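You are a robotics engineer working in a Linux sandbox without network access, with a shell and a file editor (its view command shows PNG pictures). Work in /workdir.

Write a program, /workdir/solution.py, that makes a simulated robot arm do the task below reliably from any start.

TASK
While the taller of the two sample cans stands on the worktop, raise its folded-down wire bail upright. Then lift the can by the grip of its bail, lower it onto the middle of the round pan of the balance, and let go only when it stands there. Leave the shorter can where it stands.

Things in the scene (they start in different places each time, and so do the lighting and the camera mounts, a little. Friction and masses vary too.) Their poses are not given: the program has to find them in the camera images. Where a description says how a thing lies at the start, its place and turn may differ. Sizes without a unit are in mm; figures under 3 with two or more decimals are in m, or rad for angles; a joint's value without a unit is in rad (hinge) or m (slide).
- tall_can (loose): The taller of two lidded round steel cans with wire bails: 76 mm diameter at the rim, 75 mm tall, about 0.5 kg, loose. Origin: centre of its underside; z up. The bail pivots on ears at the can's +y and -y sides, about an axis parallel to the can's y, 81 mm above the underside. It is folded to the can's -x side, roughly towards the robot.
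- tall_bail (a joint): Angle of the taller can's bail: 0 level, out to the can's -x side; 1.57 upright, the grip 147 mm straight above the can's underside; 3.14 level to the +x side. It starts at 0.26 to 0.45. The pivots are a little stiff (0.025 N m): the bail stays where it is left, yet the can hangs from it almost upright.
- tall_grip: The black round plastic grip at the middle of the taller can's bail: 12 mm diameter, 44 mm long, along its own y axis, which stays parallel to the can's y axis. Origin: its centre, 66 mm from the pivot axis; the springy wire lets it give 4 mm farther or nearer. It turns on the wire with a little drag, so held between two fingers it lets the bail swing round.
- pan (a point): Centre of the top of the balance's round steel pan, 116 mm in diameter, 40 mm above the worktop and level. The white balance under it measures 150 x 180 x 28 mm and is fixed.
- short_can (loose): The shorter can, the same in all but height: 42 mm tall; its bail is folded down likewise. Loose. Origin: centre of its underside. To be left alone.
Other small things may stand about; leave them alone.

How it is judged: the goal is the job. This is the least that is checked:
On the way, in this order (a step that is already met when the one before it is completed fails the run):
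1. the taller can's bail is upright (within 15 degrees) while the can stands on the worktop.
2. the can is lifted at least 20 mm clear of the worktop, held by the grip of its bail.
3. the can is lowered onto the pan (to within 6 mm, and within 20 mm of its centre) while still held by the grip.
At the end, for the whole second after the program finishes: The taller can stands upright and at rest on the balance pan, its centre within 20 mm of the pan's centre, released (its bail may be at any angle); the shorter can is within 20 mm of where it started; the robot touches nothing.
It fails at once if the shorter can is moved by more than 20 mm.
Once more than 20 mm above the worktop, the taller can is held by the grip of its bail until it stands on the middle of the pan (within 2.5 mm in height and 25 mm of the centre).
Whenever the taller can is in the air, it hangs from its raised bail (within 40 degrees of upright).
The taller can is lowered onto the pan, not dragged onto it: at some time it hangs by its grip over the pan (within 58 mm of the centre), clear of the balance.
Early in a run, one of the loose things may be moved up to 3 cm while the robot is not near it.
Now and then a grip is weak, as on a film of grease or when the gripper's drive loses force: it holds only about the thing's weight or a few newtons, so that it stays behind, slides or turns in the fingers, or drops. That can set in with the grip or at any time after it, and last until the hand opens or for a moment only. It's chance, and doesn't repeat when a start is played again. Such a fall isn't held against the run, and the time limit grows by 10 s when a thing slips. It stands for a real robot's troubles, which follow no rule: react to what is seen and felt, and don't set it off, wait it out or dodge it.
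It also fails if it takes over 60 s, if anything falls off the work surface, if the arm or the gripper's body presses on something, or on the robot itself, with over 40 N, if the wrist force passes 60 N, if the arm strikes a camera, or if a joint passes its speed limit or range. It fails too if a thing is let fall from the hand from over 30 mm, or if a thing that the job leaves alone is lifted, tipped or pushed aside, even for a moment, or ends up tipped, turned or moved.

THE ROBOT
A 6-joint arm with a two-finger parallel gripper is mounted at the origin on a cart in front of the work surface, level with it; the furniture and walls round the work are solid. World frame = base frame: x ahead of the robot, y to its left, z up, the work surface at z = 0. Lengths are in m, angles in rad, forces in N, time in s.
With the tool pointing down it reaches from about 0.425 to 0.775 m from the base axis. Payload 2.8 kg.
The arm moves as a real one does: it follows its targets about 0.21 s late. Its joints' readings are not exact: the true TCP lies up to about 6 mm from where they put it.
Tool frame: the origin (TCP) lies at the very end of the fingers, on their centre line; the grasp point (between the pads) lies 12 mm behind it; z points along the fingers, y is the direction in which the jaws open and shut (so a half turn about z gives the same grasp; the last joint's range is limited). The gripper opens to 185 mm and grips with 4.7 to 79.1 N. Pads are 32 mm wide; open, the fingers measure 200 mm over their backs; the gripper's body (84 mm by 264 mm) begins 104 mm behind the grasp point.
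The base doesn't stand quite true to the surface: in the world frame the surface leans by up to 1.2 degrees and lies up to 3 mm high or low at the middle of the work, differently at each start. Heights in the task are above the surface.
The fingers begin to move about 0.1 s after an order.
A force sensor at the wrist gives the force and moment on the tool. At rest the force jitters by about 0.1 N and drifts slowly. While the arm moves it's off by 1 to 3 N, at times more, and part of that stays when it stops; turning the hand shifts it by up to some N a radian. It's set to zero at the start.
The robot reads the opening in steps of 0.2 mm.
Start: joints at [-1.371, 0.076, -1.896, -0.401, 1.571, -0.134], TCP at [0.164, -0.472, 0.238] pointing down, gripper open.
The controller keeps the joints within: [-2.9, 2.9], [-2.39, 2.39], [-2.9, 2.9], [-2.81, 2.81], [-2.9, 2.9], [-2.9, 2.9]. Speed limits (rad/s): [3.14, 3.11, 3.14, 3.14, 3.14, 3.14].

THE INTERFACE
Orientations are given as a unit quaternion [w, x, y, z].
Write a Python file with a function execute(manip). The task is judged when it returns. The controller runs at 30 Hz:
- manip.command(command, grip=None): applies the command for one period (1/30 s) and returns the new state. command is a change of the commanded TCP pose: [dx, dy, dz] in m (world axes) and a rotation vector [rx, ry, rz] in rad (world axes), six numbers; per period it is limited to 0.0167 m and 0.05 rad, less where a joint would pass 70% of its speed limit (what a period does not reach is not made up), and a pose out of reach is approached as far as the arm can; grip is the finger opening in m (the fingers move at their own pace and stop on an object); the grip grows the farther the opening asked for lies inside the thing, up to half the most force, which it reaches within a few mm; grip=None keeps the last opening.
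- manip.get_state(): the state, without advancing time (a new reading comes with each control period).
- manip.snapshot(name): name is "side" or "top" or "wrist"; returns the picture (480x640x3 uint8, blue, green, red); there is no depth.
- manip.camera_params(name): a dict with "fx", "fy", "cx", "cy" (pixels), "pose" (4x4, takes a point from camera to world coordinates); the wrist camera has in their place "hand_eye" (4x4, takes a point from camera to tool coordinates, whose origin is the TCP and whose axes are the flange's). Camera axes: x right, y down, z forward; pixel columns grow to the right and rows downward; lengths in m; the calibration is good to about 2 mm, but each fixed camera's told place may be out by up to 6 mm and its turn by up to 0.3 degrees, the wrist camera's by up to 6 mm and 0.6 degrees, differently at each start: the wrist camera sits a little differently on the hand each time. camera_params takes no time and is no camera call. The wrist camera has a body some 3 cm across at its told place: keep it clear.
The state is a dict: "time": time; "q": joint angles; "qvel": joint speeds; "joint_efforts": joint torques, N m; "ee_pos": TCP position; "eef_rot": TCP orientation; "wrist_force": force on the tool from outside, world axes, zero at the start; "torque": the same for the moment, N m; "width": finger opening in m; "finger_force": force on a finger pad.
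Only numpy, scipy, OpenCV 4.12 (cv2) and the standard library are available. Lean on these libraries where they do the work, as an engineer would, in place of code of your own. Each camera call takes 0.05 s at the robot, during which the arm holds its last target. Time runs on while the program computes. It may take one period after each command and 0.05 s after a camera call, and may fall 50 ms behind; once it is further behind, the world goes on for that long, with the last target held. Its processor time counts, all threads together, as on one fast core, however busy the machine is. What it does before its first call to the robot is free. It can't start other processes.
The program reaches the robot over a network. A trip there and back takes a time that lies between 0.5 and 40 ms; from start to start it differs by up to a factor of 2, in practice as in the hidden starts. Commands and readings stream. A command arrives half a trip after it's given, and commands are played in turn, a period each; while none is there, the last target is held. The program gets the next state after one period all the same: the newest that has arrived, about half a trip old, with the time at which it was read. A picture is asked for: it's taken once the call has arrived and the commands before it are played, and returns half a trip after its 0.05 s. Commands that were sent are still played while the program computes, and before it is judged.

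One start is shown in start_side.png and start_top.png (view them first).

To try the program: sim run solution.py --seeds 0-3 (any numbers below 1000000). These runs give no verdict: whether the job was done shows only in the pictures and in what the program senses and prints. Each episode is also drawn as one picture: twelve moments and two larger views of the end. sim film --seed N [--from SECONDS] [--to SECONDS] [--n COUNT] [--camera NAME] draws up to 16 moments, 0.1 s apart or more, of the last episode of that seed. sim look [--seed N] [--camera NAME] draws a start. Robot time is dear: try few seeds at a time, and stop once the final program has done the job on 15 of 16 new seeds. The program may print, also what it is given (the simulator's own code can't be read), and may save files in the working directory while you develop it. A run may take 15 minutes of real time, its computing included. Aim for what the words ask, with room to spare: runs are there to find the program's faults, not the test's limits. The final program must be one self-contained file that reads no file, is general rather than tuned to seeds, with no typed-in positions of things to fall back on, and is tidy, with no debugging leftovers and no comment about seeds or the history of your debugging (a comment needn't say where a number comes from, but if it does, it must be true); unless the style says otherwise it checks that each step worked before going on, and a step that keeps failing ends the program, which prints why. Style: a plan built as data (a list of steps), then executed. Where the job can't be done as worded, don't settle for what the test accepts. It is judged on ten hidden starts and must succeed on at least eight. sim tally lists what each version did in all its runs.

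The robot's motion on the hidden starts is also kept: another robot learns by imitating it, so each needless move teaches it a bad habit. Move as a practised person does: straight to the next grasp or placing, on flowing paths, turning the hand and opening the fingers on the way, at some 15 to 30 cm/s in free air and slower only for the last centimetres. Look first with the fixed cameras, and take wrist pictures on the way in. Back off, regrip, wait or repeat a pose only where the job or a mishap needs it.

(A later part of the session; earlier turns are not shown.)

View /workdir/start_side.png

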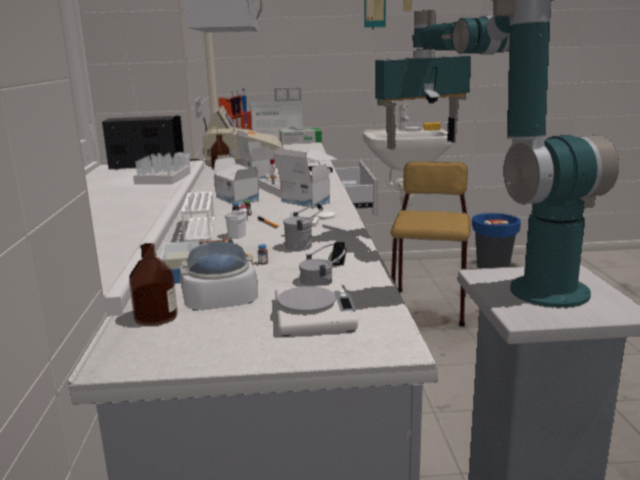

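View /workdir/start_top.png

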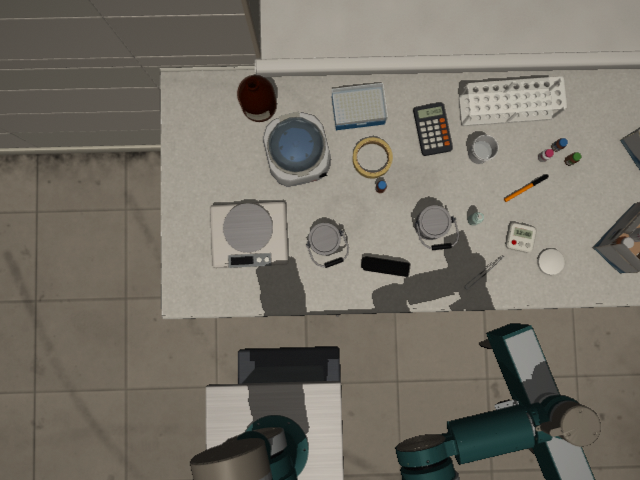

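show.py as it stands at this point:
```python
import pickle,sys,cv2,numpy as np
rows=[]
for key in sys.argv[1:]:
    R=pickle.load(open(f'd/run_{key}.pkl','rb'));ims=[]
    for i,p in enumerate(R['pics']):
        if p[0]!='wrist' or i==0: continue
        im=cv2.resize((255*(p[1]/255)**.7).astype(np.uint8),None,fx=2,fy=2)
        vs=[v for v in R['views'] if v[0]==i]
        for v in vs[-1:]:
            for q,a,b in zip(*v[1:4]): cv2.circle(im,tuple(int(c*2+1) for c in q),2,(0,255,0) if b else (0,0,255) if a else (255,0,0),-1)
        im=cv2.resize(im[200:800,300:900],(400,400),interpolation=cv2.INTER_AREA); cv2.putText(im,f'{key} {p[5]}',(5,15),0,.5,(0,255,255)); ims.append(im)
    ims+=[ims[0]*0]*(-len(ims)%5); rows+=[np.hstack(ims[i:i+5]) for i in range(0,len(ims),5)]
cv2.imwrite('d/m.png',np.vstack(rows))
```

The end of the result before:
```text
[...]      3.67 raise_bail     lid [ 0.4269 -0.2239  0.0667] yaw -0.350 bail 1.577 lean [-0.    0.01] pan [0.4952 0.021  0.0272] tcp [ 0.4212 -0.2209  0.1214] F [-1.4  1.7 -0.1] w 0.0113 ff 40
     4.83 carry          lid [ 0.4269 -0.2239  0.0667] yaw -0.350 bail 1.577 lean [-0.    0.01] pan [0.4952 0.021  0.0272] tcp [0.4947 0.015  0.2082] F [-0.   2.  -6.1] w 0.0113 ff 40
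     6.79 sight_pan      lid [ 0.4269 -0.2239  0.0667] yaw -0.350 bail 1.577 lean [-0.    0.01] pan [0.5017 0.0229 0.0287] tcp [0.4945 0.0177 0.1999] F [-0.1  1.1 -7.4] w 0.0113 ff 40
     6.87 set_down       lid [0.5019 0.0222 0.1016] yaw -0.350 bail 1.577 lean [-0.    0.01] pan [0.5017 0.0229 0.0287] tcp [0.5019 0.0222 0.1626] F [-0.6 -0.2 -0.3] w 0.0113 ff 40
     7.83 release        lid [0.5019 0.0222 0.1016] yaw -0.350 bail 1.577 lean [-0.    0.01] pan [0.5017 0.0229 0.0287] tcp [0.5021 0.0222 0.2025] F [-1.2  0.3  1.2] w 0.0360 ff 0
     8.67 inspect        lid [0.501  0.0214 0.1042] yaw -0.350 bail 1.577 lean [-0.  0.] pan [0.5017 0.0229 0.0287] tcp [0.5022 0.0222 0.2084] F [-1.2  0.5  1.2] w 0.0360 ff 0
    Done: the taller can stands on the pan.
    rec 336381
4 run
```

```bash
cd /workdir; cat > drop.py <<'E'
CASES={370397:('z',0.003),378326:('d',0.25),336381:('d',0.10),355017:('d',0.02)}
N=[0]
def HOOK(s,g):
    job=REC.get('job')
    if REC.get('now') in('carry','set_down') and N[0]==0:
        kind,v=CASES[int(abs(REC['pics'][1][2]['pose'][0][3]*1e6))]; p=job.arm.position
        if (kind=='z' and job.arm.target[2]-job.grasp_point()[2]>v) or (kind=='d' and flat_distance(p,job.pan)<v): N[0]=1
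    if 0<N[0]<7: N[0]+=1; return 0.018
    return g
E
python3 mkdev.py drop.py; sim run dev.py --seeds 0,8,10,11 | cut -c1-215 | grep -v -e check_ -e approach -e close_in -e survey -e printed
```

```text
seed 0: ran (13.51 s, 0.46 s of it while the program computed)
  peaks (forces smoothed over 0.04 s; joint_speed as a share of its limit): {'wrist_N': 7.94, 'joint_speed': 0.28}
     2.64 sight          lid [ 0.5232 -0.0431  0.072 ] yaw 0.080 bail 0.322 lean [ 0. -0.] pan [0.513 0.148 0.04 ] tcp [ 0.4618 -0.0603  0.1753] F [ 1.9  0.4 -0.1] w 0.0360 ff 0
     3.23 sight          lid [ 0.5235 -0.0418  0.0721] yaw 0.076 bail 0.320 lean [ 0.01 -0.01] pan [0.513 0.148 0.037] tcp [ 0.4617 -0.0486  0.1176] F [ 1.6 -0.9 -1. ] w 0.0360 ff 0
     3.37 straddle       lid [ 0.5232 -0.0417  0.0717] yaw 0.074 bail 0.318 lean [ 0. -0.] pan [0.513 0.148 0.037] tcp [ 0.461  -0.0476  0.0916] F [ 1.3 -0.4 -0.1] w 0.0360 ff 0
     3.82 grasp          lid [ 0.5232 -0.0417  0.0717] yaw 0.074 bail 0.318 lean [ 0. -0.] pan [0.513 0.148 0.037] tcp [ 0.4612 -0.0473  0.085 ] F [ 1.3 -0.5  0.1] w 0.0113 ff 40
     4.15 raise_bail     lid [ 0.5223 -0.0416  0.0734] yaw 0.074 bail 1.575 lean [-0.  0.] pan [0.513 0.148 0.037] tcp [ 0.5178 -0.0429  0.1296] F [ 1.1 -0.3 -0. ] w 0.0113 ff 40
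     5.33 carry          lid [ 0.5235 -0.0361  0.1155] yaw 0.074 bail 1.575 lean [-0.  0.] pan [0.513 0.148 0.037] tcp [ 0.5235 -0.0361  0.1765] F [ 1.6 -1.9  1.1] w 0.0017 ff 0
    'carry' failed: the grip slipped out of the fingers
     5.93 find_can_again lid [ 0.5258 -0.0593  0.0713] yaw 0.077 bail 1.553 lean [0.01 0.  ] pan [0.513 0.148 0.037] tcp [ 0.5218 -0.0147  0.2071] F [ 0.8 -0.5  0.1] w 0.0338 ff 0
     7.03 sight          lid [ 0.5261 -0.0585  0.0724] yaw 0.074 bail 1.555 lean [0.01 0.  ] pan [0.513 0.148 0.037] tcp [ 0.5265 -0.0521  0.2035] F [ 1.4 -0.9  0.7] w 0.0360 ff 0
     7.57 sight          lid [ 0.5257 -0.0584  0.0721] yaw 0.079 bail 1.556 lean [0.01 0.  ] pan [0.513 0.148 0.037] tcp [ 0.5252 -0.0597  0.1617] F [ 1.6 -0.1 -0.9] w 0.0360 ff 0
     7.65 straddle       lid [ 0.5253 -0.0583  0.0718] yaw 0.079 bail 1.558 lean [0.01 0.  ] pan [0.513 0.148 0.037] tcp [ 0.5247 -0.0596  0.1365] F [ 1.  -0.7 -0.1] w 0.0360 ff 0
     8.10 grasp          lid [ 0.5253 -0.0583  0.0718] yaw 0.079 bail 1.558 lean [0.01 0.  ] pan [0.513 0.148 0.037] tcp [ 0.5251 -0.0597  0.1305] F [ 1.2 -0.6  0.2] w 0.0113 ff 40
     8.43 raise_bail     lid [ 0.5254 -0.0584  0.0732] yaw 0.079 bail 1.571 lean [-0.  0.] pan [0.513 0.148 0.037] tcp [ 0.525  -0.0598  0.1301] F [ 1.2 -0.2  0.2] w 0.0113 ff 40
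     8.57 carry          lid [ 0.5254 -0.0584  0.0732] yaw 0.079 bail 1.571 lean [-0.  0.] pan [0.513 0.148 0.037] tcp [0.5125 0.1272 0.2051] F [ 1.4  2.  -6.3] w 0.0113 ff 40
    10.11 sight_pan      lid [ 0.5254 -0.0584  0.0732] yaw 0.079 bail 1.571 lean [-0.  0.] pan [0.5053 0.1438 0.0441] tcp [0.5122 0.1365 0.2025] F [ 1.3  1.9 -6.6] w 0.0113 ff 40
    10.19 set_down       lid [0.5066 0.1439 0.1139] yaw 0.079 bail 1.571 lean [-0.  0.] pan [0.5053 0.1438 0.0441] tcp [0.5066 0.1439 0.1749] F [ 1.5  0.6 -0.7] w 0.0113 ff 40
    11.22 release        lid [0.5066 0.1439 0.1139] yaw 0.079 bail 1.571 lean [-0.  0.] pan [0.5053 0.1438 0.0441] tcp [0.5061 0.1438 0.2148] F [ 1.4 -0.4  0.3] w 0.0360 ff 0
    12.06 inspect        lid [0.505  0.1452 0.1129] yaw 0.079 bail 1.571 lean [ 0. -0.] pan [0.5053 0.1438 0.0441] tcp [0.5062 0.1438 0.2207] F [ 1.4 -0.5  0.3] w 0.0360 ff 0
    Done: the taller can stands on the pan.
    rec 370397
seed 8: ran (14.62 s, 0.45 s of it while the program computed)
  peaks (forces smoothed over 0.04 s; joint_speed as a share of its limit): {'wrist_N': 6.66, 'joint_speed': 0.22}
     2.34 sight          lid [ 0.4812 -0.094   0.0662] yaw 0.464 bail 0.265 lean [0.01 0.01] pan [0.4789 0.0995 0.04  ] tcp [ 0.4059 -0.1363  0.1785] F [1.5 0.4 0.7] w 0.0360 ff 0
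     3.08 sight          lid [ 0.4811 -0.0938  0.0677] yaw 0.391 bail 0.288 lean [0. 0.] pan [0.4789 0.0995 0.0312] tcp [ 0.4243 -0.1234  0.1078] F [ 0.3 -1.4 -0.4] w 0.0360 ff 0
     3.23 straddle       lid [ 0.481  -0.0936  0.0667] yaw 0.390 bail 0.293 lean [-0. -0.] pan [0.4789 0.0995 0.0312] tcp [ 0.4229 -0.119   0.0837] F [0.5 0.4 0.1] w 0.0360 ff 0
     3.70 grasp          lid [ 0.481  -0.0936  0.0667] yaw 0.390 bail 0.293 lean [-0. -0.] pan [0.4789 0.0995 0.0312] tcp [ 0.423  -0.1186  0.0789] F [0.2 0.1 0. ] w 0.0113 ff 40
     4.03 raise_bail     lid [ 0.4824 -0.0935  0.0684] yaw 0.390 bail 1.574 lean [-0.    0.01] pan [0.4789 0.0995 0.0312] tcp [ 0.4763 -0.0966  0.1254] F [-0.9  0.6 -0.4] w 0.0113 ff 40
     5.23 carry          lid [ 0.4824 -0.0935  0.0684] yaw 0.390 bail 1.574 lean [-0.    0.01] pan [0.4789 0.0995 0.0312] tcp [0.4778 0.0761 0.2007] F [ 0.6  1.6 -4.1] w 0.0113 ff 40
     6.70 sight_pan      lid [ 0.4824 -0.0935  0.0684] yaw 0.390 bail 1.574 lean [-0.    0.01] pan [0.4818 0.0988 0.0352] tcp [0.4783 0.0877 0.1986] F [ 0.6  1.6 -5.1] w 0.0113 ff 40
     6.79 set_down       lid [0.4811 0.0976 0.1266] yaw 0.390 bail 1.574 lean [-0.    0.01] pan [0.4818 0.0988 0.0352] tcp [0.4811 0.0976 0.1876] F [ 0.6  0.2 -0.2] w 0.0178 ff 0
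     7.12 release        lid [0.4811 0.0976 0.1266] yaw 0.390 bail 1.574 lean [-0.    0.01] pan [0.4818 0.0988 0.0352] tcp [0.4821 0.0986 0.2324] F [0.3 0.1 0.7] w 0.0360 ff 0
     8.03 inspect        lid [0.4753 0.083  0.1254] yaw 0.390 bail 1.574 lean [ 0. -0.] pan [0.4818 0.0988 0.0352] tcp [0.4822 0.0986 0.2391] F [0.3 0.4 0.9] w 0.0360 ff 0
    'inspect' failed: the can stands off the pan's middle
     8.17 find_can_again lid [0.4691 0.0935 0.1055] yaw 0.406 bail 1.703 lean [-0.01  0.05] pan [0.4818 0.0988 0.0352] tcp [0.4813 0.0986 0.2422] F [0.3 0.4 0.7] w 0.0360 ff 0
     8.64 sight          lid [0.4682 0.0934 0.1048] yaw 0.402 bail 1.756 lean [0.01 0.01] pan [0.4818 0.0988 0.0352] tcp [0.482  0.0986 0.2364] F [0.4 0.4 1.4] w 0.0360 ff 0
     9.18 sight          lid [0.469  0.0934 0.106 ] yaw 0.399 bail 1.751 lean [-0.    0.01] pan [0.4818 0.0988 0.0352] tcp [0.4793 0.0984 0.192 ] F [-0.  -0.6 -0.6] w 0.0360 ff 0
     9.28 straddle       lid [0.469  0.0934 0.107 ] yaw 0.402 bail 1.750 lean [-0.    0.01] pan [0.4818 0.0988 0.0352] tcp [0.48   0.0976 0.1681] F [ 0.1 -0.1 -0.1] w 0.0360 ff 0
     9.73 grasp          lid [0.469  0.0934 0.107 ] yaw 0.402 bail 1.750 lean [-0.    0.01] pan [0.4818 0.0988 0.0352] tcp [0.4807 0.0975 0.1632] F [ 0.4 -0.1 -0. ] w 0.0113 ff 40
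    10.07 raise_bail     lid [0.469  0.0933 0.108 ] yaw 0.402 bail 1.562 lean [-0.  0.] pan [0.4818 0.0988 0.0352] tcp [0.4728 0.0943 0.1619] F [2.  0.1 0. ] w 0.0113 ff 40
    10.46 carry          lid [0.469  0.0933 0.108 ] yaw 0.402 bail 1.562 lean [-0.  0.] pan [0.4818 0.0988 0.0352] tcp [0.4742 0.0933 0.1913] F [-0.1 -0.5 -5. ] w 0.0113 ff 40
    11.12 sight_pan      lid [0.469  0.0933 0.108 ] yaw 0.402 bail 1.562 lean [-0.  0.] pan [0.4807 0.0992 0.0352] tcp [0.4781 0.0948 0.194 ] F [-0.1 -0.5 -5. ] w 0.0113 ff 40
    11.22 set_down       lid [0.4813 0.0988 0.1047] yaw 0.402 bail 1.562 lean [-0.  0.] pan [0.4807 0.0992 0.0352] tcp [0.4813 0.0988 0.1657] F [ 0.5  0.5 -0. ] w 0.0113 ff 40
    12.32 release        lid [0.4813 0.0988 0.1047] yaw 0.402 bail 1.562 lean [-0.  0.] pan [0.4807 0.0992 0.0352] tcp [0.4814 0.0988 0.2053] F [1.  0.1 0.4] w 0.0360 ff 0
    13.15 inspect        lid [0.48   0.0989 0.108 ] yaw 0.402 bail 1.562 lean [-0.  0.] pan [0.4807 0.0992 0.0352] tcp [0.4815 0.0988 0.2125] F [1.  0.2 0.4] w 0.0360 ff 0
    Done: the taller can stands on the pan.
    rec 355017
seed 10: ran (10.42 s, 0.45 s of it while the program computed)
  peaks (forces smoothed over 0.04 s; joint_speed as a share of its limit): {'wrist_N': 7.84, 'joint_speed': 0.27}
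     1.90 sight          lid [ 0.4765 -0.2859  0.0657] yaw 0.056 bail 0.421 lean [0.01 0.01] pan [0.511  0.0372 0.04  ] tcp [ 0.4098 -0.2959  0.1806] F [0.9 1.5 0. ] w 0.0360 ff 0
     2.48 sight          lid [ 0.476  -0.2863  0.0678] yaw 0.052 bail 0.420 lean [0.01 0.01] pan [0.511  0.0372 0.0307] tcp [ 0.4168 -0.2899  0.1175] F [0.1 0.2 0. ] w 0.0360 ff 0
     2.57 straddle       lid [ 0.4759 -0.2862  0.0682] yaw 0.051 bail 0.424 lean [0. 0.] pan [0.511  0.0372 0.0307] tcp [ 0.4162 -0.2893  0.0921] F [ 0.5  0.4 -0.4] w 0.0360 ff 0
     3.01 grasp          lid [ 0.4759 -0.2862  0.0682] yaw 0.051 bail 0.424 lean [0. 0.] pan [0.511  0.0372 0.0307] tcp [ 0.4166 -0.2897  0.0875] F [-0.   0.3  0. ] w 0.0115 ff 37
     3.31 raise_bail     lid [ 0.4758 -0.2873  0.0687] yaw 0.050 bail 1.568 lean [-0.    0.01] pan [0.511  0.0372 0.0307] tcp [ 0.4706 -0.2881  0.1256] F [-0.6  1.   0.1] w 0.0113 ff 40
     4.38 carry          lid [ 0.5019 -0.0691  0.1786] yaw 0.050 bail 1.568 lean [-0.    0.01] pan [0.511  0.0372 0.0307] tcp [ 0.5019 -0.0691  0.2396] F [-0.5  1.6  0.5] w 0.0014 ff 0
    'carry' failed: the grip slipped out of the fingers
     6.02 find_can_again lid [ 0.5216 -0.1289  0.0838] yaw -0.430 bail 0.112 lean [-0.08  0.43] pan [0.511  0.0372 0.0307] tcp [0.5078 0.0091 0.2378] F [0.1 0.5 0. ] w 0.0341 ff 0
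     7.58 sight          lid [ 0.5091 -0.1441  0.0864] yaw -0.430 bail 0.112 lean [0.08 0.41] pan [0.511  0.0372 0.0307] tcp [ 0.4767 -0.0923  0.1861] F [0.  0.  0.8] w 0.0360 ff 0
     8.15 sight          lid [ 0.5091 -0.1441  0.0864] yaw -0.430 bail 0.112 lean [0.08 0.41] pan [0.511  0.0372 0.0307] tcp [ 0.4616 -0.1171  0.1417] F [ 0.2  1.5 -0.4] w 0.0360 ff 0
    'sight the can again' failed: no grip at the can
     8.32 find_can_again lid [ 0.5091 -0.1441  0.0864] yaw -0.430 bail 0.112 lean [0.08 0.41] pan [0.511  0.0372 0.0307] tcp [ 0.4599 -0.1188  0.1704] F [ 0.6  0.8 -0.1] w 0.0360 ff 0
    Giving up: the can is not standing anywhere near the hand
    rec 378326
seed 11: ran (9.01 s, 0.36 s of it while the program computed)
  peaks (forces smoothed over 0.04 s; joint_speed as a share of its limit): {'wrist_N': 7.78, 'joint_speed': 0.47}
     1.98 sight          lid [ 0.4276 -0.2214  0.0621] yaw -0.352 bail 0.361 lean [-0. -0.] pan [0.4952 0.021  0.04  ] tcp [ 0.3577 -0.2148  0.186 ] F [-0.4  1.1  0.4] w 0.0360 ff 0
     2.71 sight          lid [ 0.4272 -0.2222  0.0647] yaw -0.352 bail 0.358 lean [-0. -0.] pan [0.4952 0.021  0.0271] tcp [ 0.3692 -0.2008  0.1094] F [-0.9  0.3 -0.4] w 0.0360 ff 0
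     2.84 straddle       lid [ 0.4271 -0.2221  0.0649] yaw -0.353 bail 0.358 lean [-0. -0.] pan [0.4952 0.021  0.0271] tcp [ 0.3698 -0.2009  0.0873] F [-1.3  0.6 -0.1] w 0.0360 ff 0
     3.26 grasp          lid [ 0.4271 -0.2221  0.0649] yaw -0.353 bail 0.358 lean [-0. -0.] pan [0.4952 0.021  0.0271] tcp [ 0.3697 -0.2009  0.0804] F [-0.9  0.5  0.3] w 0.0113 ff 40
     3.59 raise_bail     lid [ 0.427  -0.2245  0.0667] yaw -0.353 bail 1.574 lean [-0.    0.01] pan [0.4952 0.021  0.0271] tcp [ 0.421  -0.2214  0.1217] F [-1.3  2.3  0.1] w 0.0113 ff 40
     4.74 carry          lid [0.4959 0.0148 0.1486] yaw -0.353 bail 1.574 lean [-0.    0.01] pan [0.4952 0.021  0.0271] tcp [0.4959 0.0148 0.2096] F [-0.6  1.3 -0.5] w 0.0017 ff 0
    'carry' failed: the grip slipped out of the fingers
     6.71 find_can_again lid [0.4959 0.0148 0.1486] yaw -0.353 bail 1.574 lean [-0.    0.01] pan [0.4952 0.021  0.0271] tcp [0.4957 0.0204 0.2077] F [-1.3  0.6  0.4] w 0.0360 ff 0
    Giving up: the can is not standing anywhere near the hand
    rec 336381
seed 0 drawn, picture: /workdir/pics/film_33_0.png
seed 8 drawn, picture: /workdir/pics/film_33_8.png
seed 10 drawn, picture: /workdir/pics/film_33_10.png
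seed 11 drawn, picture: /workdir/pics/film_33_11.png
4 run
```

```bash
cd /workdir; python3 -c "
import cv2,numpy as np
a=[cv2.imread(f'pics/film_33_{s}.png') for s in (10,11)]; cv2.imwrite('d/f.png',np.hstack(a))"; for k in 370397 355017 378326 336381; do cp d/run_$k.pkl d/run_drop$k.pkl; done; python3 show.py 355017 378326 336381
```

View /workdir/d/f.png

View /workdir/d/m.png

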